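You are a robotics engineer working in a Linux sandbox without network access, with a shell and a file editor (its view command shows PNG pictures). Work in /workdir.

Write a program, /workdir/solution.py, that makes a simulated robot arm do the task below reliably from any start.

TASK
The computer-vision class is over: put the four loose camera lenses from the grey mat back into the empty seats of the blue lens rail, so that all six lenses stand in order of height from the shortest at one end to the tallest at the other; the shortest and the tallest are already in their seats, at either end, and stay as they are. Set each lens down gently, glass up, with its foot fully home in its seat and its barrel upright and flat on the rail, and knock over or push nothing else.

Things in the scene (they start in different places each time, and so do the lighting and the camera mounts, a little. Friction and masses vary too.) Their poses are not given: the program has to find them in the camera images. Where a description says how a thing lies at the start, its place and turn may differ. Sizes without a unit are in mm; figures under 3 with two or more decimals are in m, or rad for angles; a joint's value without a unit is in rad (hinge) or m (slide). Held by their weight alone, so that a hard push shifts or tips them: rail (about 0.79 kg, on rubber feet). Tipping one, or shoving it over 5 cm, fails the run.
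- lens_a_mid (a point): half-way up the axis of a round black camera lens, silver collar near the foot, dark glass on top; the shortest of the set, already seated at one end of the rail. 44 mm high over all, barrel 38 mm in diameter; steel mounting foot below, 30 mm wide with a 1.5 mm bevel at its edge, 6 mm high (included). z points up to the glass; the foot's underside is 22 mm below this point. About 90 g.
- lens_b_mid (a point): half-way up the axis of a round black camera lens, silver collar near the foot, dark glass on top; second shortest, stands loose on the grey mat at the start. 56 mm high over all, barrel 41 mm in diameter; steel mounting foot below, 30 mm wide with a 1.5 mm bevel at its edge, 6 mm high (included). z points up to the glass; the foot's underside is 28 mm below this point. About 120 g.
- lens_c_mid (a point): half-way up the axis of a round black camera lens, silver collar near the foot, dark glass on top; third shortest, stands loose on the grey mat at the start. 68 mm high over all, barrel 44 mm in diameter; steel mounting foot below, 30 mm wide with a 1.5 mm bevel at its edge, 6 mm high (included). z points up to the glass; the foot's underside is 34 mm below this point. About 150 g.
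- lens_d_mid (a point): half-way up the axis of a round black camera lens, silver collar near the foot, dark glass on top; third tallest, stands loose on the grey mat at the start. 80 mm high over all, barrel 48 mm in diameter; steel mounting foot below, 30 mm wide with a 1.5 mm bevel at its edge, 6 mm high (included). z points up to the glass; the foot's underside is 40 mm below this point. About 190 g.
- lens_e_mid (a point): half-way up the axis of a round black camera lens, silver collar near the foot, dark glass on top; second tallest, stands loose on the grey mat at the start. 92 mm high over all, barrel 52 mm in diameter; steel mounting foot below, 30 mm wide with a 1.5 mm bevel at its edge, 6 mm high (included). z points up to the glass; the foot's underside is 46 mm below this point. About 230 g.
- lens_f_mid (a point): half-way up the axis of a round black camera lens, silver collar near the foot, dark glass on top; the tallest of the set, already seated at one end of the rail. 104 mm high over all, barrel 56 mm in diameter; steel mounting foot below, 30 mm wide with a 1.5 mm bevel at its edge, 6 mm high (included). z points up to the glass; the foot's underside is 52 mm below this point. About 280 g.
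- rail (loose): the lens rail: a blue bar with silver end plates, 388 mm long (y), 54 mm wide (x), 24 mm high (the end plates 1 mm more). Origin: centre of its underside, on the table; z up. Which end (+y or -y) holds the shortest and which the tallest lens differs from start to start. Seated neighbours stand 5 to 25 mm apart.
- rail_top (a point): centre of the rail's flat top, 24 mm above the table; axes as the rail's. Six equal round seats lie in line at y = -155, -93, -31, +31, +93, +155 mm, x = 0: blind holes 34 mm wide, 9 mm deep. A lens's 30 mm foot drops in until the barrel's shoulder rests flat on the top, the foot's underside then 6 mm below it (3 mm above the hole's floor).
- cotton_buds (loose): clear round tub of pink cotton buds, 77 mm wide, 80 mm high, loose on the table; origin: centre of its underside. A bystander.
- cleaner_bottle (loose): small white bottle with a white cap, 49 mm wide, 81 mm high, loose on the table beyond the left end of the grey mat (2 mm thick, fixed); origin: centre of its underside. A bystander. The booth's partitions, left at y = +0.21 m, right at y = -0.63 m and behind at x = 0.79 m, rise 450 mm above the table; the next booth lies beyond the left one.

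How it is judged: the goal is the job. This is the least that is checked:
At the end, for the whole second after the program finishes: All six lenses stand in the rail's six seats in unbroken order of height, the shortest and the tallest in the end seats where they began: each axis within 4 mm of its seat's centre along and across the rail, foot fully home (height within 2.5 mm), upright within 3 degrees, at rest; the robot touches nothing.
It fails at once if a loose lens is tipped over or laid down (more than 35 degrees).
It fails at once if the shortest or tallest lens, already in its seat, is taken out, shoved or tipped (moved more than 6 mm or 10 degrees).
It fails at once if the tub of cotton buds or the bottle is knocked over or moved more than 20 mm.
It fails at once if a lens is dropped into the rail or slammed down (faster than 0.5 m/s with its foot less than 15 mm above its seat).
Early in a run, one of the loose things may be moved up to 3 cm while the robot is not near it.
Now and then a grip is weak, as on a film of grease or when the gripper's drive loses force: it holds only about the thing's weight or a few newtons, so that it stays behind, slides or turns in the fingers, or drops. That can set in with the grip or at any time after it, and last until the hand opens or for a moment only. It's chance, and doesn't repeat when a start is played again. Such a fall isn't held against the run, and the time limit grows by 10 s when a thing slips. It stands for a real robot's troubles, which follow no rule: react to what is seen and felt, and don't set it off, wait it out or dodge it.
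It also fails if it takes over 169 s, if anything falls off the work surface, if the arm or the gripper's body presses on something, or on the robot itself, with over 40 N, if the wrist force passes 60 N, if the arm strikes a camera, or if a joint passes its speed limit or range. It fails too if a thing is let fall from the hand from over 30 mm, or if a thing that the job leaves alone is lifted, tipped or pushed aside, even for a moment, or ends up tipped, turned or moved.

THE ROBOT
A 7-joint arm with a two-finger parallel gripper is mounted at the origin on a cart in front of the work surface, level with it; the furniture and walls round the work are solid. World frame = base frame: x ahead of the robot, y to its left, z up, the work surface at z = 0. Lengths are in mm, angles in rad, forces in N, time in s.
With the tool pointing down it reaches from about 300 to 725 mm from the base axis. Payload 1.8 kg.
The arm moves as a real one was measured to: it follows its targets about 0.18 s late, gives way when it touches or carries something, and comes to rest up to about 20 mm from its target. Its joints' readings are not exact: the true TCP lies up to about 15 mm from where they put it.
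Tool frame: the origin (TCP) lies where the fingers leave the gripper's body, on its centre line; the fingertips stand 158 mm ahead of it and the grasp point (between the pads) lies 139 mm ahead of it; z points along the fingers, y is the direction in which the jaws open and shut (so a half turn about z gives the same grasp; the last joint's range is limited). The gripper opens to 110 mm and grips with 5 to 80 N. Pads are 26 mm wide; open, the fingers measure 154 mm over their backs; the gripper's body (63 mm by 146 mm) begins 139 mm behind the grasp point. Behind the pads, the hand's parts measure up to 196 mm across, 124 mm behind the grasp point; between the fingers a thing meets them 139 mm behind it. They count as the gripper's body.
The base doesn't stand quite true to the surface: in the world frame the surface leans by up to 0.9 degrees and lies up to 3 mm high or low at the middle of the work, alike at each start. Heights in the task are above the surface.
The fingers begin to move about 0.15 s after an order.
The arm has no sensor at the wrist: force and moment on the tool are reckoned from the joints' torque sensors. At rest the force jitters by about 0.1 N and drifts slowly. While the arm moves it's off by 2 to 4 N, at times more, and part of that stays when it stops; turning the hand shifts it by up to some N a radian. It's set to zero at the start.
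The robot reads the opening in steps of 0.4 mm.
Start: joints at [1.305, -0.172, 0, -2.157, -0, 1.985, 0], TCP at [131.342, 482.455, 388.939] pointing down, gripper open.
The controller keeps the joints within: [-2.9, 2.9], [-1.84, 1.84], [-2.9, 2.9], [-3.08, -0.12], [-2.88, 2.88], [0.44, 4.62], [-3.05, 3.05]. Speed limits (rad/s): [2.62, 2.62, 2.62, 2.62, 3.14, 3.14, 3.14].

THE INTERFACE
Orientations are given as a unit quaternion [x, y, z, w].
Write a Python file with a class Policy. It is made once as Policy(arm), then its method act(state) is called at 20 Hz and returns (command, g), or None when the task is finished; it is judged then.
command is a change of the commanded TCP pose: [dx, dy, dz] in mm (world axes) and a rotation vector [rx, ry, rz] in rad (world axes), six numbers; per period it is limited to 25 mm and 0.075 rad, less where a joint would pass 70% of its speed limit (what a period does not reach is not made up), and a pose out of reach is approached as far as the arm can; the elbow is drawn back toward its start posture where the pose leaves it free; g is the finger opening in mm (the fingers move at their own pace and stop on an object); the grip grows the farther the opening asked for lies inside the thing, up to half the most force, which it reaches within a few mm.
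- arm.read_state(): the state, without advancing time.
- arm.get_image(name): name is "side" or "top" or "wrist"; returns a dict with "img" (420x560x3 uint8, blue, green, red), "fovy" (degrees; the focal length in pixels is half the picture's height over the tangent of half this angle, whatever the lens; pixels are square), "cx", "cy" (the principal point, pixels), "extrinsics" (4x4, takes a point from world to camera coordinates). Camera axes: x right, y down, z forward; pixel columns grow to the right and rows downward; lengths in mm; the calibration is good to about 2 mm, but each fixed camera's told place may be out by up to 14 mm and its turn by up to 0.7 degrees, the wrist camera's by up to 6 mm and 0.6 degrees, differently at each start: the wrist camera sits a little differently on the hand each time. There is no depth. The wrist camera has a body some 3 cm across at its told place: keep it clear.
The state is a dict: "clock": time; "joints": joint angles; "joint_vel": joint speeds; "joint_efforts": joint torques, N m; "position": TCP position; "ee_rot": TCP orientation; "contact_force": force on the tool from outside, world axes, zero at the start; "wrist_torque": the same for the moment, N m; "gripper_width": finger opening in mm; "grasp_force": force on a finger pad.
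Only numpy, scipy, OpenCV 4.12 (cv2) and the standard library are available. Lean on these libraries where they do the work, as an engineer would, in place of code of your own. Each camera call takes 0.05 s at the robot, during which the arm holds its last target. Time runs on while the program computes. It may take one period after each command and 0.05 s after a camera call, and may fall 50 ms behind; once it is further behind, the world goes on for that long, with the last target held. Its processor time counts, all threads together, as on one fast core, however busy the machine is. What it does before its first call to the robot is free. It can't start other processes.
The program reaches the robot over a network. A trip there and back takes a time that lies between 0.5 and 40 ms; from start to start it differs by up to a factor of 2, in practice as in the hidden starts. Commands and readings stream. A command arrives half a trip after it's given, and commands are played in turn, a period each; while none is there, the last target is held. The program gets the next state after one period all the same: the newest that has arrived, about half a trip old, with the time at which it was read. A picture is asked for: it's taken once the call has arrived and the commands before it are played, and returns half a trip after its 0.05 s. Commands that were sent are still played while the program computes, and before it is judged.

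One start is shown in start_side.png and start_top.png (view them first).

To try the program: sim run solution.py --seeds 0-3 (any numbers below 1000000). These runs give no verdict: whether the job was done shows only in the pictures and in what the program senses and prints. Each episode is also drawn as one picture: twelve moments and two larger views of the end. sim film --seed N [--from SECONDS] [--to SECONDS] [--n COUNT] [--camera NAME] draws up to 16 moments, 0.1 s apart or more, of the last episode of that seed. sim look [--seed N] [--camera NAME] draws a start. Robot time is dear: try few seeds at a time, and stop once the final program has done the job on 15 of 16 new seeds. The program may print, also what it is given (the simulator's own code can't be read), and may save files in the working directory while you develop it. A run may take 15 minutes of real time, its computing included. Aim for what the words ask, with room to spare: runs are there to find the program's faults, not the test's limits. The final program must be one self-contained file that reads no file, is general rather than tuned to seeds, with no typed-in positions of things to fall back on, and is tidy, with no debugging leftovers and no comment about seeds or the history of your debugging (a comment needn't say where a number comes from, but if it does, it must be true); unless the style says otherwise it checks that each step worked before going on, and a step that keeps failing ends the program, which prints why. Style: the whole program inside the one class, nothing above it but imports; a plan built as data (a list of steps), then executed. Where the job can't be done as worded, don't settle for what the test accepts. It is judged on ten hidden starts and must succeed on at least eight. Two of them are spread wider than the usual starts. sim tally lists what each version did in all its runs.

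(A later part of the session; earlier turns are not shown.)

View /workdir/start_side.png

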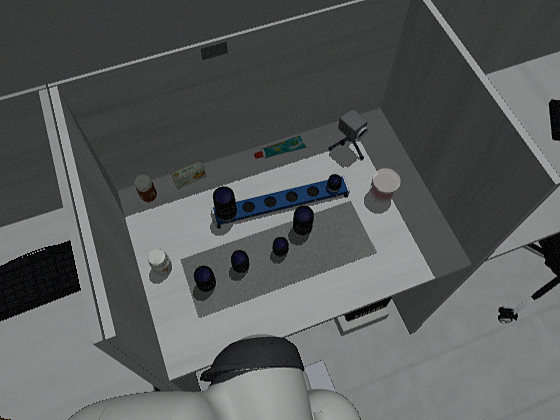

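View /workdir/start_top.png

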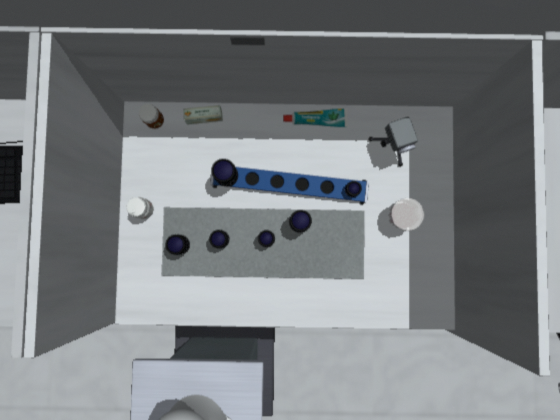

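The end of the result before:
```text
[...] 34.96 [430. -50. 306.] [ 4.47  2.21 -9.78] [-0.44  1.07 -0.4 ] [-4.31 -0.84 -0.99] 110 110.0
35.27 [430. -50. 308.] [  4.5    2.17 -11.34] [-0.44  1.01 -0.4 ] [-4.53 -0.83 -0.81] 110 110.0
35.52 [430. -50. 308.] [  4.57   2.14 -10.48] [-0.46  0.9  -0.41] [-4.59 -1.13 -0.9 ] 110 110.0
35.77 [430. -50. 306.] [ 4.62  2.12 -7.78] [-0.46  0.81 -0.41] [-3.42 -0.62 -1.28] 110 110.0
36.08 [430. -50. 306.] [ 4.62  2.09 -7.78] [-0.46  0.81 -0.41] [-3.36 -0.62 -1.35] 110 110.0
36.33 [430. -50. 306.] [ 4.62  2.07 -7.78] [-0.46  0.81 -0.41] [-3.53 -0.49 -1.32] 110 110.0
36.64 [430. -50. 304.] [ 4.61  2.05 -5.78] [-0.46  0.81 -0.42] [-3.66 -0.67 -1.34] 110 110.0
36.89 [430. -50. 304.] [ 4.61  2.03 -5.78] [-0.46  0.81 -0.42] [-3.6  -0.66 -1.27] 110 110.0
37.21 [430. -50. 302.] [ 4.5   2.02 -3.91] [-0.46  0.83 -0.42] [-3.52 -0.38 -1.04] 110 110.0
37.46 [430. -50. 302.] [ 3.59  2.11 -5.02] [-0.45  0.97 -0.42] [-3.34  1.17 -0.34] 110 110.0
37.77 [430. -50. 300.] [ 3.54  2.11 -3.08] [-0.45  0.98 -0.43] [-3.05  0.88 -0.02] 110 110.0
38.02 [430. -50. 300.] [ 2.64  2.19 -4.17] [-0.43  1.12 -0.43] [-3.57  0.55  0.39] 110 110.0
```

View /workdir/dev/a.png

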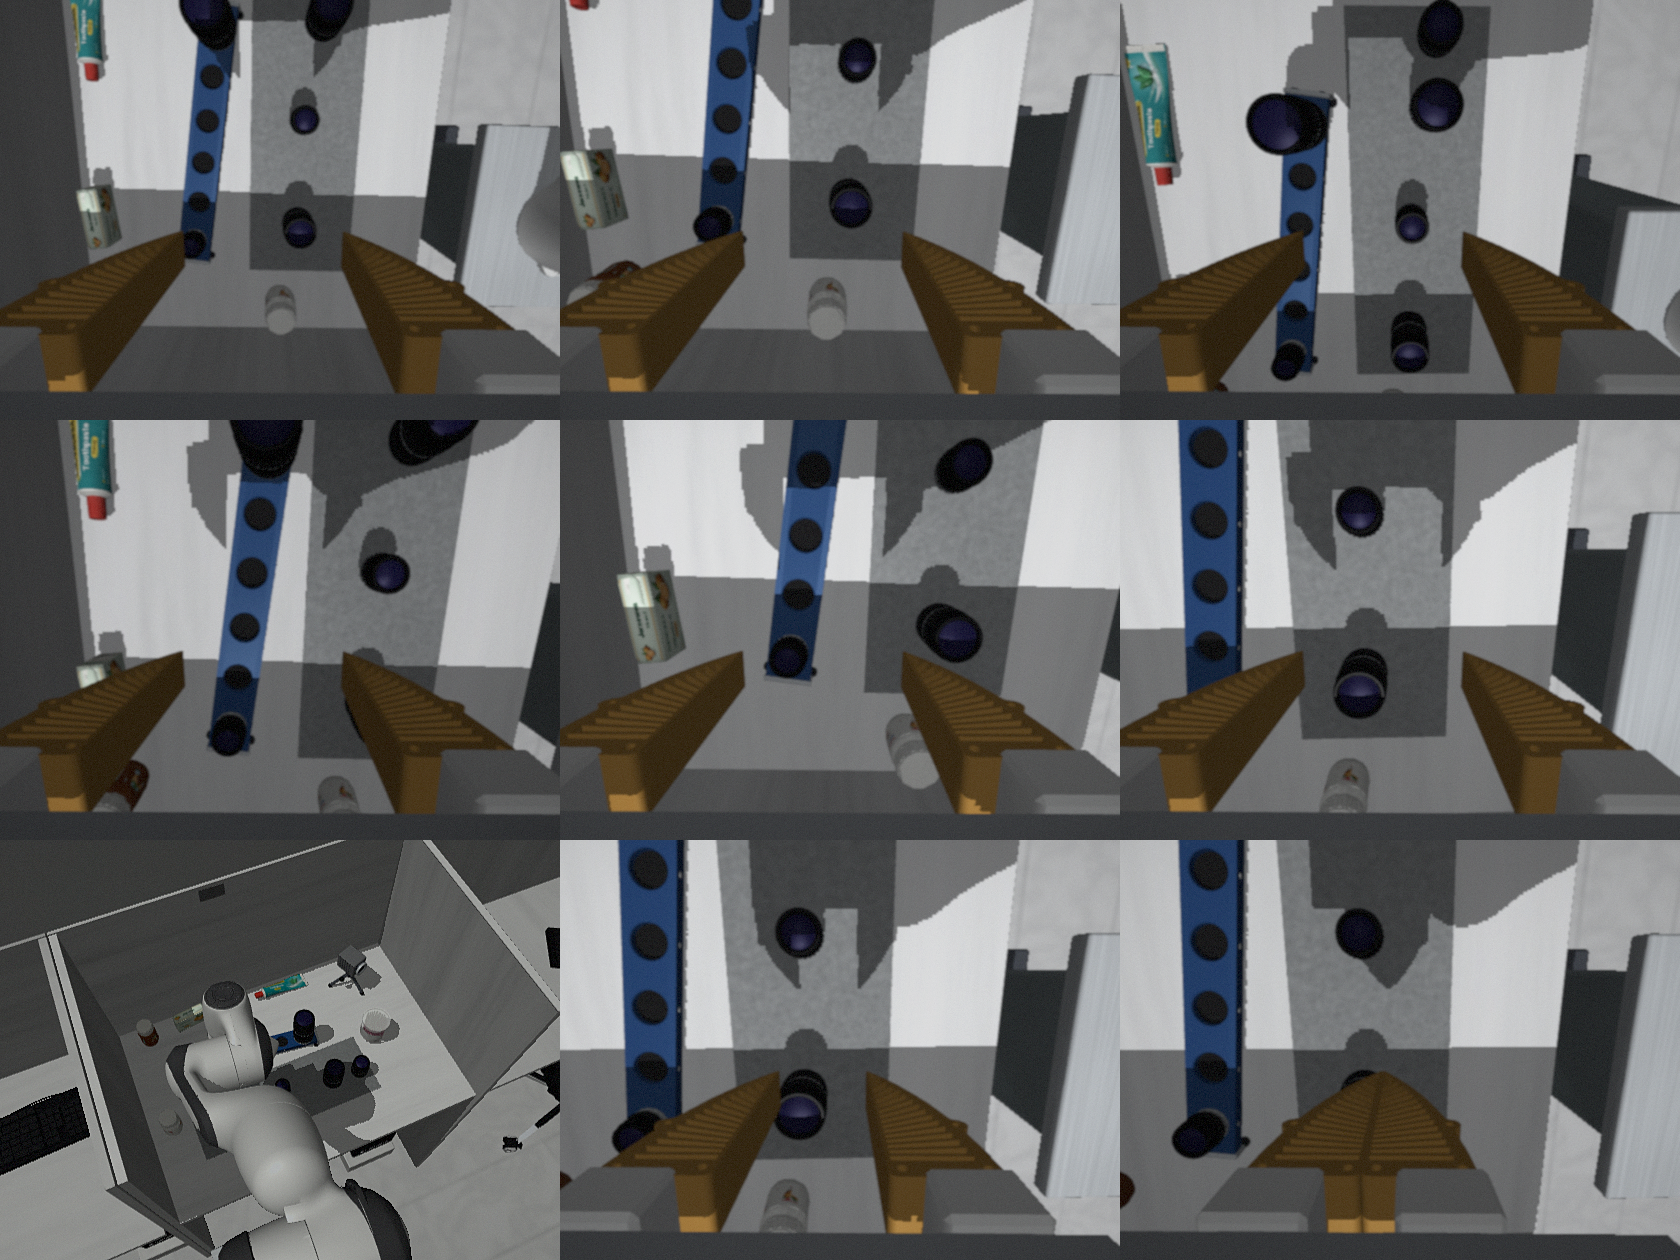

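```bash
cd /workdir; cat > dev/kin.py <<'E'
import numpy as np
from scipy.spatial.transform import Rotation as Ro
DH=[(0,333,0),(0,0,-1),(0,316,1),(82.5,0,1),(-82.5,384,-1),(0,0,1),(88,0,1)]
def fk(q,all=False):
    T=np.eye(4);L=[]
    for (a,d,al),t in zip(DH,q):
        ca,sa=np.cos(al*np.pi/2),np.sin(al*np.pi/2);c,s=np.cos(t),np.sin(t)
        T=T@np.array([[c,-s,0,a],[s*ca,c*ca,-sa,-sa*d],[s*sa,c*sa,ca,ca*d],[0,0,0,1]]);L.append(T)
    return L if all else T
def pose(st):
    T=np.eye(4);T[:3,:3]=Ro.from_quat(st['ee_rot']).as_matrix();T[:3,3]=st['position'];return T
E
cat > dev/an2.py <<'E'
import pickle,numpy as np,cv2
from kin import *
np.set_printoptions(precision=3,suppress=True,linewidth=170)
log,pics=pickle.load(open('dev/ex1.pk','rb'))
for i in (0,200,400): print(np.linalg.inv(fk(log[i][0]['joints']))@pose(log[i][0]))
X=np.linalg.inv(fk(log[0][0]['joints']))@pose(log[0][0])
for k in (2,3,5,8): print(np.linalg.inv(pose(pics[k]['st']))@np.linalg.inv(pics[k]['extrinsics']))
def jac(q):
    L=fk(q,1);p=(L[-1]@X)[:3,3]
    return np.array([np.r_[np.cross(T[:3,2],p-T[:3,3]),T[:3,2]] for T in L]).T
for i,(st,p,y,g) in enumerate(log):
    if i%5==0 and i>110:
        R=Ro.from_quat(st['ee_rot']); Rc=Ro.from_euler('z',y)*Ro.from_euler('x',np.pi)
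        e=np.r_[p-st['position'],(Rc*R.inv()).as_rotvec()]
        J=jac(st['joints']); dq=np.linalg.solve(J[:,[0,1,3,4,5,6]],e)
        print('%.2f'%st['clock'],st['joints']*1000//.1/10,np.round(dq*1000,1))
W=[p['img'] for p in pics]
g=lambda im:(255*(im/255.)**.5).astype(np.uint8)
cv2.imwrite('dev/a.png',cv2.resize(g(W[8]),None,fx=2.6,fy=2.6,interpolation=cv2.INTER_CUBIC))
cv2.imwrite('dev/b.png',cv2.resize(g(W[5]),None,fx=2.6,fy=2.6,interpolation=cv2.INTER_CUBIC))
E
python3 dev/an2.py
```

View /workdir/dev/a.png

View /workdir/dev/b.png

```text
[[  1.   -0.   -0.   -0. ]
 [ -0.    1.   -0.   -0. ]
 [ -0.    0.    1.  190.5]
 [  0.    0.    0.    1. ]]
[[  1.    0.   -0.   -0. ]
 [  0.    1.   -0.   -0. ]
 [  0.    0.    1.  190.5]
 [  0.    0.    0.    1. ]]
[[  1.    0.   -0.   -0. ]
 [ -0.    1.   -0.   -0. ]
 [  0.    0.    1.  190.5]
 [  0.    0.    0.    1. ]]
[[ -0.     -0.975  -0.222  74.227]
 [  1.     -0.      0.     14.712]
 [ -0.     -0.222   0.975 -63.588]
 [  0.      0.      0.      1.   ]]
[[ -0.     -0.975  -0.222  74.272]
 [  1.     -0.      0.     14.668]
 [ -0.     -0.222   0.975 -63.544]
 [  0.      0.      0.      1.   ]]
[[ -0.     -0.975  -0.222  74.18 ]
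 [  1.     -0.     -0.     14.673]
 [ -0.     -0.222   0.975 -63.537]
 [  0.      0.      0.      1.   ]]
[[ -0.     -0.975  -0.222  74.224]
 [  1.     -0.001   0.     14.715]
 [ -0.     -0.222   0.975 -63.587]
 [  0.      0.      0.      1.   ]]
5.93 [  130.3  -150.7  -234.  -1867.2   -50.2  1691.7  1457.8] [  8.3 -40.6 -71.2   5.9  59.9  29.9]
6.18 [  113.   -150.7  -210.7 -1909.7   -50.2  1730.1  1464.2] [ -0.4 -38.9 -28.   10.3  21.7  19.4]
6.43 [   93.3  -152.9  -194.2 -1910.2   -49.6  1730.8  1464.2] [  1.  -36.  -27.4  12.9  21.1  16.8]
6.68 [   76.4  -154.1  -178.4 -1910.2   -47.1  1730.8  1464.2] [  0.5 -34.2 -27.4  13.5  21.2  14.4]
7.00 [   59.4  -154.1  -162.3 -1910.3   -44.5  1730.8  1464.2] [  6.2 -38.9 -47.6  13.1  36.2  19.2]
7.25 [   48.7  -155.6  -147.1 -1927.    -41.2  1746.8  1464.8] [  23.6  -54.7 -103.4   10.4   74.8   42.7]
7.50 [   45.6  -163.9  -121.5 -1992.1   -37.6  1802.6  1485.9] [  31.7  -62.1 -130.2    9.9   94.4   53.4]
7.75 [   45.6  -174.3   -89.3 -2081.7   -33.   1879.3  1518.3] [  28.3  -55.9 -115.3   11.8   87.6   48.5]
8.00 [   45.6  -180.6   -61.1 -2160.3   -28.1  1949.3  1546.2] [ 17.  -47.1 -74.5  13.5  57.8  34.4]
8.25 [   45.6  -183.1   -45.9 -2202.8   -25.3  1987.1  1560.8] [  3.  -43.7 -35.   14.2  23.9  18.7]
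8.50 [   45.6  -186.6   -44.6 -2208.7   -24.7  1990.9  1561.9] [  1.6 -40.2 -29.1  13.8  20.1  17.3]
8.75 [   45.6  -189.3   -44.6 -2208.9   -24.1  1990.9  1561.9] [  1.6 -37.5 -28.8  13.3  20.1  17.4]
9.07 [   45.6  -189.3   -43.8 -2209.4   -23.5  1990.9  1561.9] [ -5.1 -37.4 -28.4  12.7  20.2  11.4]
9.32 [   39.7  -189.3   -43.6 -2209.4   -23.5  1990.9  1561.9] [-62.3 -36.9 -28.   10.8  21.1 -50.7]
9.57 [    3.2  -189.3   -63.7 -2209.4   -23.5  1992.   1526.9] [-116.   -23.8  -14.     4.8   19.7 -123.2]
9.82 [  -55.   -189.2  -123.6 -2209.3   -23.5  1999.8  1415.7] [-113.3   18.1   31.5   -2.5    7.8 -124. ]
10.07 [ -117.3  -171.5  -177.9 -2187.8   -24.5  2003.2  1302.3] [-74.4  46.9  60.9  -1.3   0.3 -89.2]
10.32 [ -166.   -131.1  -203.5 -2145.2   -24.5  2003.1  1227.6] [-18.4  22.5  37.1  -0.1  -1.7 -33.5]
10.57 [ -183.6  -108.4  -204.3 -2124.4   -24.5  2003.2  1209.3] [  0.1  -0.1  16.7   0.1  -1.8 -14.9]
10.82 [ -193.1  -106.9  -191.3 -2122.8   -24.5  2003.1  1209.4] [ -3.8  -1.3  15.1   1.7  -1.7 -16.1]
11.07 [ -208.9  -106.9  -176.  -2122.8   -24.5  2003.1  1209.3] [ -3.9  -1.   15.    3.5  -1.7 -17.5]
11.38 [ -223.9  -106.8  -161.  -2122.8   -24.5  2003.2  1209.3] [17.  16.4 24.8  8.6  5.4  0.9]
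11.62 [ -228.    -96.7  -137.6 -2116.7   -24.4  2005.9  1209.5] [52.7 54.1 47.7 18.6 20.3 51.1]
11.88 [ -226.8   -53.    -87.5 -2090.4   -17.7  2024.8  1246.7] [67.2 78.6 70.9 21.  19.4 75.6]
12.12 [ -203.1    16.4   -44.6 -2040.6   -13.1  2043.5  1309.8] [52.8 75.4 78.4 18.6  9.8 63.6]
12.38 [ -177.2    84.6   -16.8 -1983.8   -12.8  2052.3  1362.3] [22.3 41.9 55.6 15.7  2.  35.6]
12.62 [ -165.8   123.9    -6.5 -1947.5   -12.8  2053.1  1383.3] [ 1.2  4.  21.4 13.9  0.7 15.8]
12.88 [ -165.7   128.8    -6.3 -1940.8   -12.8  2053.1  1383.7] [ 0.8 -0.9 14.8 13.9  0.7 15.5]
13.12 [ -165.7   128.8    -6.3 -1940.1   -12.8  2053.1  1383.7] [ 0.8 -0.9 14.1 13.9  0.7 15.5]
13.43 [ -165.7   128.8    -6.3 -1940.1   -12.8  2053.1  1383.7] [ 6.3 -2.  11.  13.9  2.7 20.9]
13.68 [ -165.3   128.8    -3.6 -1940.1   -12.8  2053.1  1388.6] [34.2 -7.8 -6.5 13.9 14.  47.1]
13.93 [ -148.6   130.4    11.  -1940.1   -12.8  2053.1  1421.5] [ 51.3 -15.  -28.9  12.3  30.8  63.5]
14.18 [ -116.2   132.8    32.  -1950.2   -12.8  2063.9  1474.5] [ 47.3 -16.8 -33.5   9.5  35.2  61.1]
14.43 [  -84.    133.5    49.7 -1965.6   -12.8  2078.9  1524.1] [ 29.9 -13.8 -23.1   6.6  29.1  45.3]
14.68 [  -61.8   134.6    57.4 -1973.4   -12.8  2087.3  1553.6] [  6.1 -13.5 -15.2   5.   22.1  22.6]
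14.93 [  -57.5   134.9    57.5 -1974.6   -12.8  2088.7  1557.7] [  1.8 -13.7 -14.    4.9  20.8  18.6]
15.18 [  -57.5   134.9    57.4 -1974.6   -12.8  2088.8  1557.7] [  1.8 -13.7 -14.    4.9  20.7  18.6]
15.43 [  -57.5   134.9    57.4 -1974.6   -12.8  2088.8  1557.7] [  1.5 -15.3 -16.2   5.   21.4  18.2]
15.75 [  -56.1   134.9    54.9 -1976.4   -12.8  2090.2  1557.7] [ -9.1 -66.1 -88.6   8.1  43.6   5.6]
16.00 [  -55.9   118.1    44.6 -2020.8   -12.8  2111.7  1557.7] [ -23.9 -152.8 -194.2   13.4   68.8  -21.3]
16.25 [  -55.9    33.     21.8 -2146.3   -12.8  2145.6  1551.1] [ -33.4 -184.9 -224.7   14.6   73.9  -48.1]
16.50 [  -64.6   -89.6    -2.4 -2302.3   -12.8  2176.   1520.9] [ -31.9 -156.  -176.6    9.9   57.6  -46.9]
16.75 [  -79.5  -195.    -18.9 -2427.7   -12.8  2196.3  1492.1] [-16.2 -88.9 -86.6   4.9  34.2 -30.2]
17.00 [  -85.6  -246.8   -22.8 -2484.1   -12.8  2205.5  1483. ] [ -6.9 -38.4 -28.5   4.1  21.9 -21.2]
17.25 [  -85.6  -251.6   -22.8 -2489.    -12.8  2208.3  1482.9] [ -6.9 -33.6 -23.4   4.1  19.  -21.2]
17.50 [  -85.6  -251.6   -22.8 -2489.1   -12.8  2208.6  1482.8] [ -6.9 -33.6 -23.4   4.1  18.8 -21. ]
17.93 [  -85.6  -251.6   -22.8 -2489.1   -12.8  2208.6  1482.5] [ -6.9 -33.6 -23.4   4.2  18.8 -20.8]
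18.18 [  -85.7  -251.6   -22.8 -2489.    -12.8  2208.6  1482.3] [ -6.8 -33.6 -23.4   4.2  18.8 -20.6]
18.43 [  -86.2  -251.6   -22.8 -2489.    -12.8  2208.6  1481.8] [ -6.3 -33.6 -23.4   4.2  18.8 -20.1]
18.68 [  -86.7  -251.6   -22.8 -2489.1   -12.8  2208.6  1481.4] [ -5.8 -33.6 -23.4   4.2  18.8 -19.7]
18.99 [  -87.1  -251.6   -22.8 -2489.1   -12.8  2208.6  1481. ] [ -5.4 -33.6 -23.4   4.2  18.8 -19.3]
19.24 [  -87.5  -251.6   -22.8 -2489.1   -12.8  2208.6  1480.7] [ -5.  -33.6 -23.4   4.2  18.8 -19. ]
19.49 [  -87.8  -251.6   -22.8 -2489.1   -12.8  2208.6  1480.3] [ -4.7 -33.6 -23.4   4.2  18.8 -18.7]
19.81 [  -88.2  -251.6   -22.8 -2489.1   -12.8  2208.6  1480. ] [ -4.3 -33.6 -23.4   4.2  18.7 -18.4]
20.06 [  -88.4  -251.6   -22.8 -2489.    -12.8  2208.6  1479.8] [ -4.1 -33.6 -23.4   4.2  18.7 -18.2]
20.31 [  -89.   -251.6   -22.4 -2489.1   -12.8  2208.6  1479.6] [ -4.  -33.6 -23.4   4.4  18.8 -18.1]
20.56 [  -89.6  -251.6   -21.7 -2489.1   -12.8  2208.6  1479.6] [ -4.  -33.6 -23.4   4.7  18.8 -18.3]
20.88 [  -90.3  -251.6   -21.1 -2489.1   -12.8  2208.6  1479.5] [ -4.  -33.6 -23.4   4.9  18.8 -18.3]
21.12 [  -90.8  -251.6   -20.5 -2489.    -12.8  2208.6  1479.4] [ -4.  -33.6 -23.4   5.1  18.8 -18.4]
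21.38 [  -91.4  -251.6   -20.  -2489.    -12.8  2208.6  1479.3] [ -4.1 -33.6 -23.4   5.3  18.8 -18.5]
21.69 [  -92.   -251.6   -19.4 -2489.    -12.8  2208.6  1479.2] [ -4.1 -33.6 -23.4   5.5  18.8 -18.5]
21.94 [  -92.3  -251.6   -19.1 -2489.1   -12.8  2208.6  1479.2] [ -4.1 -33.6 -23.4   5.6  18.8 -18.6]
22.19 [  -92.7  -251.6   -18.7 -2489.1   -12.8  2208.6  1479.1] [ -4.1 -33.6 -23.4   5.7  18.8 -18.6]
22.44 [  -93.   -251.6   -18.4 -2489.1   -12.8  2208.6  1479.1] [ -4.1 -33.6 -23.4   5.8  18.8 -18.7]
22.75 [  -93.4  -251.6   -18.  -2489.1   -12.8  2208.6  1479. ] [ -4.1 -33.5 -23.4   6.   18.8 -18.7]
23.00 [  -93.7  -251.6   -17.7 -2489.    -12.8  2208.6  1479. ] [ -4.1 -33.6 -23.4   6.   18.8 -18.8]
23.25 [  -93.9  -251.6   -17.5 -2489.1   -12.8  2208.6  1479. ] [ -4.1 -33.5 -23.4   6.1  18.8 -18.8]
23.50 [  -94.2  -251.6   -17.2 -2489.    -12.8  2208.6  1478.9] [ -3.6 -27.5 -17.3   6.4  18.7 -18.4]
23.81 [  -94.3  -251.6   -16.8 -2489.1   -12.8  2210.1  1478.9] [ -3.8 -27.4 -17.3   6.5  17.3 -18.6]
24.06 [  -94.4  -251.6   -16.5 -2489.1   -12.8  2210.4  1478.9] [ -4.1 -27.4 -17.3   6.6  16.9 -18.6]
24.38 [  -94.6  -251.6   -16.3 -2489.1   -12.8  2211.5  1478.9] [ -3.7 -21.4 -11.2   6.9  15.8 -18.3]
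24.62 [  -94.6  -251.6   -15.9 -2489.    -12.8  2212.3  1478.9] [ -4.  -21.3 -11.2   7.   15.1 -18.4]
24.94 [  -94.6  -251.6   -15.8 -2489.    -12.8  2212.8  1478.9] [ -3.5 -15.3  -5.1   7.2  14.6 -18. ]
25.19 [  -94.6  -251.6   -15.4 -2489.    -12.8  2214.1  1478.9] [ -3.9 -15.2  -5.1   7.3  13.3 -18.1]
25.51 [  -94.6  -251.6   -15.4 -2489.1   -12.8  2214.2  1478.9] [ -3.4  -9.2   1.    7.4  13.2 -17.8]
25.76 [  -94.6  -251.6   -15.  -2489.1   -12.8  2215.9  1478.9] [ -3.8  -9.1   1.    7.6  11.5 -17.9]
26.07 [  -94.7  -251.6   -15.  -2489.1   -12.8  2216.   1478.9] [ -4.4 -15.2  -5.1   7.5  11.4 -18.3]
26.32 [  -94.9  -251.6   -15.  -2489.1   -12.8  2216.   1478.9] [ -4.1 -15.2  -5.1   7.5  11.4 -18.3]
26.57 [  -95.   -251.6   -15.  -2489.    -12.8  2216.   1478.9] [ -4.5 -21.3 -11.2   7.4  11.5 -18.7]
26.88 [  -95.3  -251.6   -15.  -2489.1   -12.8  2216.   1478.9] [ -4.3 -21.3 -11.2   7.4  11.5 -18.7]
27.12 [  -95.4  -251.6   -15.  -2489.    -12.8  2216.   1478.9] [ -4.1 -21.3 -11.2   7.4  11.5 -18.7]
27.44 [  -95.6  -251.6   -15.  -2489.    -12.8  2216.   1478.9] [ -4.4 -27.4 -17.3   7.3  11.5 -19.1]
27.69 [  -95.9  -251.6   -15.  -2489.1   -12.8  2216.   1478.9] [ -4.2 -27.4 -17.3   7.3  11.5 -19.1]
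28.01 [  -95.9  -251.6   -15.  -2489.2   -12.8  2216.   1478.9] [ -4.6 -33.4 -23.2   7.1  11.5 -19.5]
28.26 [  -96.3  -251.6   -15.  -2491.1   -12.8  2216.   1478.8] [ -4.2 -33.5 -21.4   7.1  11.5 -19.4]
28.57 [  -96.3  -251.6   -14.9 -2491.2   -12.8  2216.   1478.8] [  0.3 -34.2 -22.    7.2  11.4 -14.9]
28.82 [  -96.3  -251.6   -11.8 -2491.3   -12.8  2216.   1478.8] [ -2.9 -34.2 -21.9   8.3  11.5 -15.7]
29.13 [  -96.3  -251.6   -11.5 -2491.3   -12.8  2216.   1478.8] [  1.3 -34.8 -22.5   8.5  11.4 -11.4]
29.38 [  -96.3  -251.6    -8.9 -2491.5   -12.8  2216.   1478.8] [ -1.3 -34.8 -22.3   9.4  11.4 -12. ]
29.63 [  -96.3  -251.6    -8.2 -2491.6   -12.8  2216.   1478.8] [  2.6 -35.5 -22.9   9.8  11.4  -7.7]
29.94 [  -96.3  -251.6    -6.4 -2491.7   -12.8  2216.   1478.8] [  0.7 -35.5 -22.7  10.4  11.4  -8.2]
30.19 [  -96.3  -251.6    -5.1 -2491.9   -12.8  2216.   1478.7] [ -0.6 -35.5 -22.6  10.8  11.4  -8.5]
30.51 [  -96.3  -251.6    -4.1 -2491.9   -12.8  2216.   1478.8] [  3.  -36.1 -23.1  11.3  11.4  -4.3]
30.76 [  -96.3  -251.6    -2.1 -2492.1   -12.8  2216.   1478.8] [  1.  -36.1 -22.9  12.   11.4  -4.8]
31.07 [  -96.3  -251.6    -2.1 -2492.1   -12.8  2216.   1478.8] [ -3.6 -35.5 -22.3  11.8  11.4  -9.3]
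31.32 [  -96.3  -251.6    -2.1 -2492.1   -12.8  2216.   1478.7] [ -3.6 -35.5 -22.3  11.8  11.4  -9.3]
31.64 [  -96.3  -251.6    -2.1 -2492.1   -12.8  2216.   1478.8] [ -8.1 -34.9 -21.8  11.7  11.5 -13.7]
31.89 [  -97.3  -251.6    -2.1 -2492.1   -12.8  2216.   1478.8] [ -7.1 -34.9 -21.7  11.7  11.5 -13.7]
32.20 [  -97.5  -251.6    -2.1 -2492.1   -12.8  2216.   1478.8] [-11.5 -34.3 -21.2  11.6  11.5 -18.2]
32.45 [ -100.2  -251.6    -2.1 -2492.1   -12.8  2216.   1478.7] [ -8.8 -34.2 -21.1  11.6  11.5 -18.2]
32.70 [ -101.1  -251.6    -2.1 -2492.1   -12.8  2216.   1478.8] [-12.5 -33.6 -20.5  11.5  11.6 -22.7]
33.01 [ -102.7  -251.6    -2.3 -2492.1   -12.8  2216.   1478.8] [-10.6 -33.6 -20.5  11.4  11.6 -22.7]
33.26 [ -104.1  -251.6    -2.7 -2492.1   -12.8  2216.   1478.8] [ -8.9 -33.5 -20.4  11.4  11.5 -22.6]
33.58 [ -104.1  -251.6    -2.7 -2492.1   -12.8  2216.   1478.8] [ -8.9 -36.5 -17.8  11.4   5.9 -22.7]
33.83 [ -104.1  -251.7    -2.7 -2492.1   -12.8  2216.   1478.8] [ -8.9 -36.5 -17.8  11.4   5.9 -22.7]
34.14 [ -104.1  -251.9    -2.6 -2492.1   -12.8  2216.   1478.7] [ -8.8 -39.2 -15.1  11.5   0.2 -22.8]
34.39 [ -104.1  -255.2    -2.7 -2492.1   -12.8  2216.   1478.8] [ -8.8 -35.9 -15.   11.5   0.2 -22.8]
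34.71 [ -104.2  -255.8    -2.6 -2492.1   -12.8  2216.   1478.7] [ -8.8 -38.2 -12.3  11.6  -5.5 -22.9]
34.96 [ -104.3  -258.3    -2.7 -2492.1   -12.8  2216.   1478.7] [ -8.7 -35.7 -12.2  11.6  -5.5 -22.9]
35.27 [ -104.3  -259.3    -2.7 -2492.1   -12.8  2216.   1478.8] [ -8.6 -37.6  -9.5  11.7 -11.2 -22.9]
35.52 [ -104.4  -261.3    -2.7 -2492.1   -12.8  2216.   1478.8] [ -8.6 -35.6  -9.4  11.7 -11.2 -23. ]
35.77 [ -104.4  -262.9    -2.7 -2492.1   -12.8  2216.   1478.8] [ -8.6 -31.  -12.1  11.7  -5.6 -22.9]
36.08 [ -104.5  -262.9    -2.7 -2492.1   -12.8  2216.   1478.8] [ -8.5 -31.  -12.1  11.7  -5.6 -22.9]
36.33 [ -104.5  -262.9    -2.6 -2492.1   -12.8  2216.   1478.8] [ -8.5 -31.  -12.1  11.7  -5.6 -22.9]
36.64 [ -104.6  -262.9    -2.7 -2492.1   -12.8  2216.   1478.8] [ -8.4 -28.1 -14.8  11.6   0.1 -22.9]
36.89 [ -104.6  -262.9    -2.7 -2492.1   -12.8  2216.   1478.8] [ -8.4 -28.1 -14.8  11.6   0.1 -22.9]
37.21 [ -104.7  -262.9    -2.7 -2492.4   -12.8  2216.   1478.7] [ -8.4 -25.1 -17.2  11.6   5.7 -22.8]
37.46 [ -104.7  -262.9    -2.7 -2494.9   -12.8  2216.   1478.8] [ -8.4 -25.2 -14.7  11.5   5.7 -22.8]
37.77 [ -104.7  -262.9    -2.7 -2495.1   -12.8  2216.   1478.8] [ -8.4 -22.2 -17.3  11.5  11.4 -22.7]
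38.02 [ -104.7  -262.9    -2.7 -2497.6   -12.8  2216.   1478.8] [ -8.3 -22.3 -14.8  11.5  11.4 -22.7]
```

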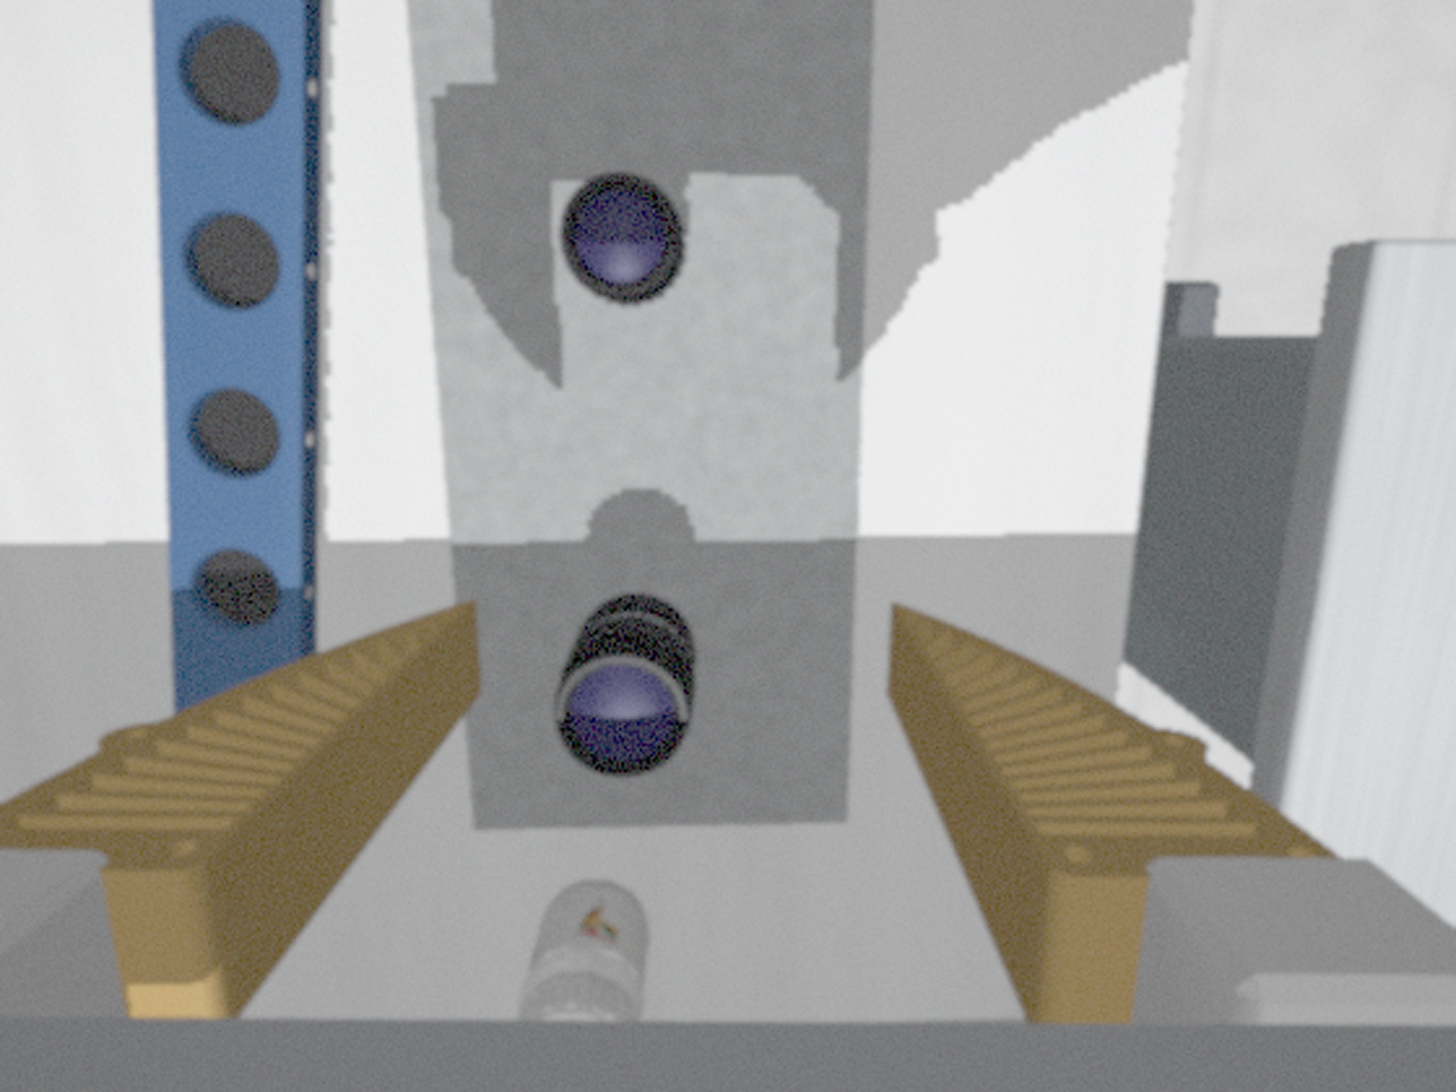

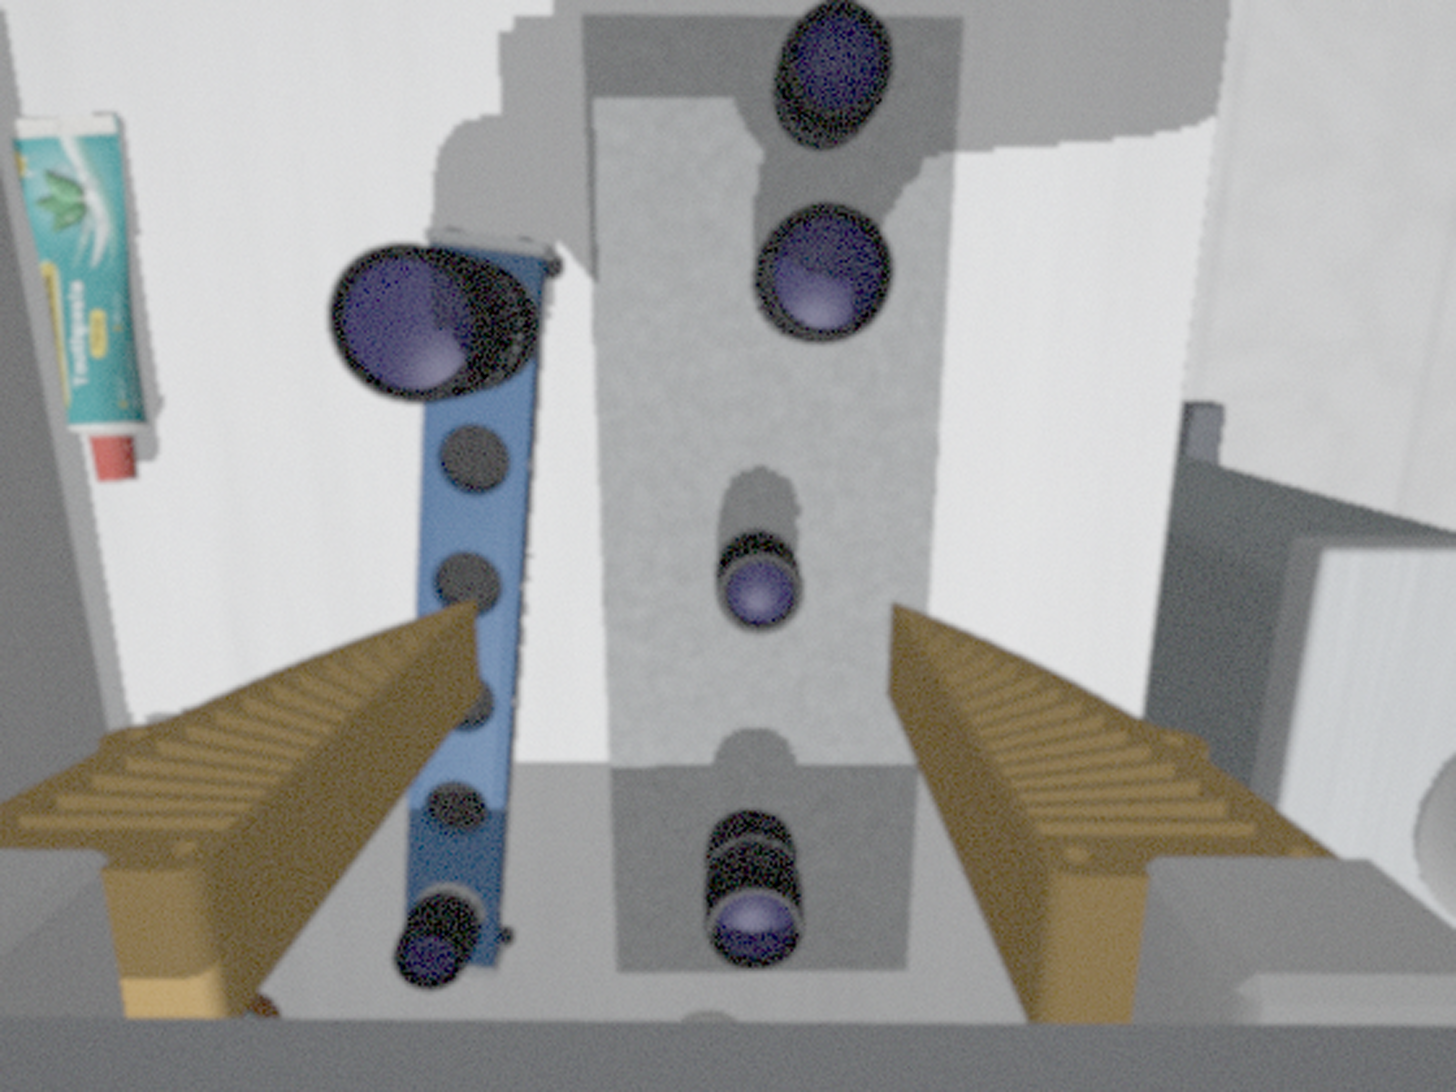

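```bash
cd /workdir; cat >> dev/kin.py <<'E'
X=np.eye(4);X[2,3]=190.5
def jac(q):
    L=fk(q,1);p=(L[-1]@X)[:3,3]
    return np.array([np.r_[np.cross(T[:3,2],p-T[:3,3]),T[:3,2]] for T in L]).T
E
cat > dev/an3.py <<'E'
import pickle,numpy as np,cv2
from kin import *
np.set_printoptions(precision=2,suppress=True,linewidth=170)
log,pics=pickle.load(open('dev/ex1.pk','rb'))
qc=np.array([1.305,-.172,0,-2.157,0,1.985,0])
Q=[]
for st,p,y,g in log:
    Rc=(Ro.from_euler('z',y)*Ro.from_euler('x',np.pi)).as_matrix()
    for it in range(3):
        T=fk(qc)@X;J=jac(qc);J[:3]/=1000
        e=np.r_[(p-T[:3,3])/1000,Ro.from_matrix(Rc@T[:3,:3].T).as_rotvec()]
        qc=qc+np.linalg.pinv(J)@e
        if it==0:
            n=np.linalg.svd(J)[2][-1]; n=n/n[2]
            qc=qc+n*np.clip(-qc[2],-.0032,.0032)
    Q.append(qc)
Q=np.array(Q);q=np.array([l[0]['joints'] for l in log]);v=np.array([l[0]['joint_vel'] for l in log]);t=np.array([l[0]['clock'] for l in log])
pickle.dump((t,Q,q,v),open('dev/q.pk','wb'))
for i in range(110,len(log),7):
    J=jac(q[i]);J[:3]/=1000
    Jf=J.copy(); T=fk(q[i]); Jf[:3]-=np.cross(J[3:].T,T[:3,2]*.0835).T
    K=Jf.T@np.diag([750]*3+[15]*3)@Jf+np.diag([40,30,50,25,35,25,10])
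    print('%.2f'%t[i],np.round((Q[i-2]-q[i])*1000),K@(Q[i-2]-q[i]),np.round((q[i+1]-q[i-1])/(t[i+1]-t[i-1])*1000) if i+1<len(q) else 0)
E
python3 dev/an3.py
```

```text
5.68 [ 140.  -63. -106. -120.  -28.   90.   61.] [  8.35   3.38  -2.57 -10.16  -0.25   0.51   0.9 ] [ -53.  -15.  164. -597.    0.  556.  125.]
6.03 [ 140.  -47. -124.  -43.  -18.   34.   44.] [ 5.82 -4.8  -5.84 -0.05 -0.31  0.75  0.75] [ -66.   -0.   97. -200.    0.  182.   32.]
6.38 [ 142.  -44. -127.  -27.  -13.   20.   38.] [ 5.88 -6.55 -6.    2.23 -0.13  0.79  0.66] [-76. -13.  64.  -0.   6.   0.  -0.]
6.73 [ 141.  -40. -127.  -27.  -12.   20.   34.] [ 5.86 -5.81 -5.99  1.74 -0.09  0.72  0.58] [-62.   0.  60.  -0.  10.  -0.   0.]
7.15 [ 140.  -47. -119.  -53.  -12.   39.   42.] [ 7.29 -3.44 -4.14 -1.76  0.15  0.54  0.65] [-45.  -7.  66. -79.  15.  78.   0.]
7.50 [ 136.  -58. -107.  -89.  -15.   62.   59.] [ 9.02 -0.73 -1.61 -6.68  0.39  0.15  0.92] [   0.  -43.  121. -333.   16.  282.  121.]
7.85 [ 128.  -53. -104.  -77.  -14.   56.   55.] [ 8.12 -1.44 -2.06 -5.58  0.26  0.29  0.89] [   0.  -27.  117. -328.   20.  291.  116.]
8.20 [ 111.  -46. -100.  -39.  -11.   27.   41.] [ 5.41 -5.18 -3.98  0.11  0.03  0.72  0.74] [  -0.   -9.   40. -117.    8.  100.   38.]
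8.55 [ 87. -41. -80. -29.  -7.  20.  34.] [ 3.85 -5.41 -3.63  1.24  0.13  0.76  0.66] [ -0. -15.   0.  -0.   2.  -0.   0.]
8.90 [ 64. -38. -58. -28.  -2.  20.  29.] [ 2.81 -4.93 -2.61  0.95  0.29  0.71  0.61] [ 0.  0.  3. -2.  2.  0. -0.]
9.32 [ 31. -37. -57. -27.  -2.  20.  -8.] [-4.09 -4.95 -8.34  1.09 -0.44  0.71  0.16] [-90.   0.  -1.   0.  -0.  -0.  -0.]
9.67 [  8. -16. -75.  -3. -13.  15. -69.] [-12.45  -3.79 -16.88   2.84  -2.03   1.11  -0.81] [-229.   -0. -240.   -0.    0.   29. -442.]
10.02 [ 11.  32. -59.  48. -12.   2. -58.] [ -8.83  -0.6  -12.44   5.89  -1.73   1.8   -0.78] [-240.  115. -191.  137.   -0.    1. -424.]
10.37 [ 29.  15. -38.  31.  -4.  -2. -22.] [-0.61 -1.51 -3.64  4.42 -0.51  1.2  -0.43] [-126.  129.   -8.  122.   -0.    0. -135.]
10.72 [ 20.  -2. -22.  15.  -2.  -2. -14.] [ 0.46 -2.99 -1.37  3.74 -0.18  0.9  -0.32] [-47.   0.  63.   2.   0.   0.  -0.]
11.07 [ 18.  -1. -21.  15.   1.  -2. -16.] [ 0.17 -2.85 -1.59  3.6  -0.08  0.87 -0.33] [-62.  -0.  57.   0.   0.   0.   0.]
11.47 [ 23.  16. -10.  25.   8.   5.   1.] [ 3.93 -0.48  2.59  3.28  0.64  1.22 -0.12] [-22.  26.  83.  16.   0.   0.   0.]
11.82 [39. 51. -2. 51. 18. 12. 47.] [9.75 3.66 8.16 3.6  1.79 1.86 0.73] [ 13. 218. 223. 136.  32.  85. 207.]
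12.18 [29. 52.  0. 62. 16.  4. 42.] [8.16 2.66 6.98 4.89 1.58 1.87 0.71] [114. 291. 131. 234.   3.  48. 239.]
12.53 [-3. 15.  8. 32. 13.  1. 21.] [ 1.32 -1.94  1.83  4.57  0.91  1.37  0.53] [ 38. 143.  34. 134.   0.   0.  70.]
12.88 [-5. -1.  6. 15. 13.  1. 16.] [ 0.03 -3.32  0.55  3.73  0.8   1.02  0.48] [ 0. -0. -0.  8. -0.  0. -0.]
13.22 [-5. -1.  6. 14. 13.  1. 16.] [ 0.03 -3.17  0.55  3.56  0.8   0.97  0.48] [-0. -0.  0.  0. -0.  0.  0.]
13.63 [10. -4.  5.  6. 13.  6. 29.] [ 4.18 -2.57  3.96  2.5   1.12  0.89  0.59] [ 4. -0. 25.  0.  0. -0. 40.]
13.98 [ 42. -13. -11. -22.  12.  27.  44.] [ 9.9  -0.78  7.48 -0.8   1.44  0.72  0.7 ] [122.  14.  82. -18.   0.  22. 203.]
14.33 [ 56. -15. -32. -23.  11.  28.  37.] [ 8.56 -1.12  4.61 -0.72  1.16  0.77  0.64] [127.   3.  69. -61.   0.  59. 195.]
14.68 [ 59. -14. -55. -15.  12.  22.  17.] [ 3.88 -1.96 -1.28  0.46  0.76  0.86  0.45] [ 57.   4.   6. -15.   0.  17.  61.]
15.03 [ 57. -14. -57. -14.  13.  21.  13.] [ 2.68 -2.21 -2.48  0.71  0.68  0.87  0.42] [ 0.  0.  0. -0.  0.  0.  0.]
15.38 [ 57. -14. -57. -14.  13.  21.  13.] [ 2.69 -2.21 -2.48  0.71  0.68  0.87  0.42] [ 0. -0. -0.  0.  0.  0. -0.]
15.80 [ 48. -50. -54. -62.  13.  33.   5.] [ 0.96 -4.07 -3.62 -2.55  0.53  0.21  0.3 ] [  2.  -8. -25. -78.   0.  53.   0.]
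16.15 [  13. -132.  -32. -147.   13.   47.  -29.] [ -3.35 -10.67  -5.43  -7.04   0.18  -0.93  -0.35] [  -0. -373.  -95. -535.   -0.  137.  -27.]
16.50 [ -22. -126.   -2. -131.   12.   41.  -40.] [-5.   -8.72 -4.23 -7.69  0.14 -1.01 -0.55] [ -62. -486.  -82. -597.    0.  104. -134.]
16.85 [-32. -62.  22. -53.  13.  26. -31.] [-2.52 -5.16 -0.14 -1.66  0.32  0.38 -0.49] [ -30. -234.  -20. -256.    0.   40.  -45.]
17.20 [-30. -33.  23. -23.  13.  19. -28.] [-1.97 -3.69  0.37  0.65  0.33  0.82 -0.46] [-0.  0. -0. -1.  0.  7. -0.]
17.55 [-30. -33.  23. -23.  13.  18. -28.] [-1.98 -3.68  0.37  0.63  0.33  0.79 -0.46] [-0. -0. -0.  0.  0. -0. -1.]
18.08 [-30. -33.  23. -23.  13.  18. -27.] [-1.98 -3.68  0.36  0.63  0.34  0.79 -0.45] [-1. -0. -0. -0.  0.  0. -1.]
18.43 [-30. -33.  23. -23.  13.  18. -27.] [-1.86 -3.68  0.46  0.63  0.34  0.79 -0.44] [-2.  0. -0.  0.  0. -0. -2.]
18.84 [-29. -33.  23. -23.  13.  18. -26.] [-1.73 -3.68  0.56  0.63  0.35  0.8  -0.44] [-1.  0.  0. -0. -0. -0. -1.]
19.19 [-28. -33.  23. -23.  13.  18. -26.] [-1.64 -3.68  0.62  0.63  0.36  0.8  -0.43] [-2. -0. -0. -0. -0. -0. -1.]
19.54 [-28. -33.  23. -23.  13.  18. -25.] [-1.55 -3.68  0.69  0.62  0.36  0.8  -0.43] [-1. -0. -0.  0. -0. -0. -1.]
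19.96 [-28. -33.  23. -23.  13.  18. -25.] [-1.47 -3.68  0.76  0.62  0.36  0.8  -0.43] [-1. -0.  0.  0. -0. -0. -1.]
20.31 [-27. -33.  22. -23.  13.  18. -25.] [-1.42 -3.68  0.77  0.62  0.37  0.8  -0.42] [-3.  0.  3. -0. -0. -0. -0.]
20.73 [-26. -33.  21. -23.  13.  18. -25.] [-1.38 -3.68  0.7   0.62  0.37  0.8  -0.42] [-2.  0.  2. -0. -0. -0. -0.]
21.07 [-25. -33.  21. -23.  13.  18. -24.] [-1.35 -3.68  0.67  0.62  0.37  0.79 -0.42] [-2.  0.  2. -0. -0. -0. -0.]
21.43 [-24. -33.  20. -23.  13.  18. -24.] [-1.32 -3.67  0.64  0.62  0.38  0.79 -0.42] [-2.  0.  2.  0.  0. -0. -0.]
21.84 [-24. -33.  19. -23.  13.  18. -24.] [-1.29 -3.67  0.6   0.62  0.38  0.79 -0.41] [-1.  0.  1.  0. -0.  0. -0.]
22.19 [-23. -33.  19. -23.  13.  18. -24.] [-1.27 -3.67  0.58  0.62  0.38  0.79 -0.41] [-2. -0.  2.  0. -0. -0. -0.]
22.54 [-23. -33.  18. -23.  13.  18. -24.] [-1.25 -3.67  0.55  0.62  0.38  0.79 -0.41] [-1. -0.  1.  0.  0.  0. -0.]
22.95 [-22. -33.  18. -23.  13.  18. -24.] [-1.23 -3.67  0.53  0.62  0.39  0.79 -0.41] [-1.  0.  1. -0.  0. -0. -0.]
23.30 [-22. -33.  17. -23.  13.  18. -24.] [-1.21 -3.67  0.51  0.62  0.39  0.79 -0.41] [-1. -0.  1. -0.  0.  0. -0.]
23.71 [-21. -27.  17. -17.  13.  18. -23.] [-1.11 -3.38  0.56  1.14  0.39  0.93 -0.4 ] [-0.  0.  2. -0. -0. 11. -0.]
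24.06 [-21. -27.  16. -17.  13.  17. -23.] [-1.18 -3.33  0.46  1.05  0.39  0.86 -0.39] [-1.  0.  1. -0.  0. -0. -0.]
24.48 [-20. -21.  16. -11.  13.  15. -23.] [-1.13 -3.    0.46  1.49  0.4   0.93 -0.38] [ 0. -0.  2.  0. -0.  3. -0.]
24.89 [-20. -15.  16.  -5.  13.  15. -22.] [-1.05 -2.73  0.51  2.04  0.4   1.08 -0.38] [-0.  0.  1.  0. -0.  5.  0.]
25.24 [-20. -15.  15.  -5.  13.  13. -22.] [-1.12 -2.66  0.41  1.92  0.4   0.98 -0.37] [-0. -0.  0. -0. -0.  0. -0.]
25.66 [-19.  -9.  15.   1.  13.  12. -22.] [-1.06 -2.34  0.43  2.38  0.41  1.06 -0.36] [-0. -0.  2. -0. -0.  6.  0.]
26.07 [-19.  -9.  15.   1.  13.  11. -22.] [-1.09 -2.33  0.39  2.36  0.41  1.05 -0.36] [-0. -0. -0.  0.  0. -0.  0.]
26.42 [-19. -15.  15.  -5.  13.  11. -22.] [-1.11 -2.59  0.38  1.8   0.4   0.88 -0.37] [-0. -0.  0.  0. -0. -0.  0.]
26.82 [-20. -21.  15. -11.  13.  11. -23.] [-1.18 -2.85  0.33  1.24  0.4   0.72 -0.38] [-2.  0.  0. -0. -0. -0.  0.]
27.18 [-19. -21.  15. -11.  13.  11. -23.] [-1.13 -2.85  0.37  1.24  0.4   0.72 -0.38] [-0.  0. -0. -0.  0.  0.  0.]
27.59 [-19. -27.  15. -17.  13.  11. -23.] [-1.15 -3.12  0.36  0.69  0.39  0.56 -0.39] [-1.  0.  0. -0.  0.  0.  0.]
28.01 [-20. -33.  15. -23.  13.  11. -24.] [-1.23 -3.42  0.3   0.18  0.39  0.41 -0.4 ] [-1. -0.  0. -6. -0. -0. -0.]
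28.36 [-20. -33.  15. -21.  13.  11. -24.] [-1.15 -3.7   0.36  0.65  0.39  0.54 -0.4 ] [ 0.  0.  0. -0.  0. -0.  0.]
28.77 [-15. -34.  12. -22.  13.  11. -19.] [-0.73 -3.74  0.45  0.6   0.44  0.52 -0.32] [-0. -0. 12. -1. -0.  0.  0.]
29.18 [-10. -35.  11. -22.  13.  11. -15.] [-0.01 -3.77  0.94  0.55  0.49  0.51 -0.26] [-0. -0.  3. -0. -0.  0.  0.]
29.53 [-10. -35.   8. -22.  13.  11. -15.] [-0.52 -3.81  0.27  0.62  0.49  0.53 -0.21] [ 0.  0.  0. -0.  0.  0. -0.]
29.94 [ -6. -35.   6. -22.  13.  11. -10.] [ 0.04 -3.86  0.56  0.59  0.54  0.52 -0.14] [-0.  0. 14. -1. -0.  0.  0.]
30.36 [ -6. -35.   5. -22.  13.  11. -10.] [-0.16 -3.88  0.29  0.62  0.55  0.53 -0.12] [ 0.  0.  0.  0. -0.  0. -0.]
30.71 [ -1. -36.   2. -23.  13.  11.  -5.] [ 0.22 -3.94  0.33  0.62  0.6   0.53 -0.03] [ 0.  0.  2. -0.  0.  0. -0.]
31.12 [ -6. -35.   2. -22.  13.  11. -10.] [-0.64 -3.91 -0.34  0.68  0.55  0.54 -0.08] [-0.  0.  0. -0. -0.  0. -0.]
31.48 [ -6. -35.   2. -22.  13.  11. -10.] [-0.64 -3.91 -0.34  0.68  0.55  0.54 -0.08] [ 0. -0.  0. -0.  0.  0.  0.]
31.89 [ -9. -35.   2. -21.  13.  11. -15.] [-1.28 -3.88 -0.83  0.74  0.5   0.56 -0.14] [-3.  0.  0. -0.  0. -0. -0.]
32.30 [-13. -34.   2. -21.  13.  11. -19.] [-2.02 -3.85 -1.41  0.8   0.45  0.57 -0.19] [-11.  -0.  -0.  -0.  -0.  -0.  -0.]
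32.65 [-10. -34.   2. -21.  13.  11. -19.] [-1.38 -3.85 -0.9   0.8   0.46  0.58 -0.24] [ 0. -0.  0. -0. -0.  0.  0.]
33.06 [-12. -33.   2. -20.  13.  11. -24.] [-1.72 -3.82 -1.13  0.86  0.41  0.59 -0.33] [-10.  -0.  -3.  -0.   0.   0.  -0.]
33.48 [-12. -36.   3. -17.  13.   5. -24.] [-1.54 -4.57 -0.97  1.6   0.41  0.58 -0.34] [-0.  0. -0.  0. -0.  0. -0.]
33.83 [-12. -36.   3. -17.  13.   5. -24.] [-1.54 -4.56 -0.97  1.59  0.41  0.58 -0.34] [-0. -0. -0. -0.  0.  0.  0.]
34.24 [-12. -38.   3. -14.  13.  -0. -24.] [-1.54 -5.01 -0.98  2.09  0.41  0.51 -0.34] [  0. -15.   0.  -0.  -0.  -0.  -0.]
34.66 [-12. -35.   3. -14.  13.  -0. -24.] [-1.53 -4.52 -0.97  1.71  0.41  0.41 -0.34] [-0. -0.  0.  0.  0. -0. -0.]
35.01 [-12. -35.   3. -12.  13.  -6. -24.] [-1.52 -4.71 -0.96  2.01  0.41  0.28 -0.34] [-0. -7.  0.  0.  0.  0. -0.]
35.42 [-11. -37.   3.  -9.  13. -12. -24.] [-1.51 -5.21 -0.95  2.57  0.41  0.22 -0.34] [ -0. -11.   0.   0.   0.   0.  -0.]
35.77 [-11. -34.   3.  -9.  13. -12. -24.] [-1.49 -4.66 -0.94  2.14  0.41  0.11 -0.34] [-0. -0.  0. -0. -0.  0. -0.]
36.17 [-11. -31.   3. -12.  13.  -6. -24.] [-1.47 -3.92 -0.92  1.4   0.41  0.12 -0.34] [-0. -0.  0. -0. -0. -0. -0.]
36.59 [-11. -28.   3. -14.  13.  -0. -24.] [-1.45 -3.17 -0.91  0.65  0.41  0.13 -0.35] [-0.  0. -0.  0.  0. -0.  0.]
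36.94 [-11. -28.   3. -14.  13.  -0. -24.] [-1.44 -3.17 -0.9   0.65  0.41  0.13 -0.35] [-0.  0.  0.  0. -0. -0.  0.]
37.36 [-11. -25.   3. -15.  13.   5. -24.] [-1.42 -2.74 -0.88  0.44  0.41  0.28 -0.35] [ -0.   0.  -0. -10.  -0.   0.   0.]
37.77 [-11. -22.   3. -17.  13.  11. -24.] [-1.41 -2.11 -0.87 -0.11  0.42  0.34 -0.35] [-0.  0.  0. -3. -0. -0. -0.]
38.12 [-11. -22.   3. -14.  13.  11. -24.] [-1.4  -2.52 -0.86  0.57  0.42  0.53 -0.35] [-0.  0. -0. -1. -0.  0.  0.]
```

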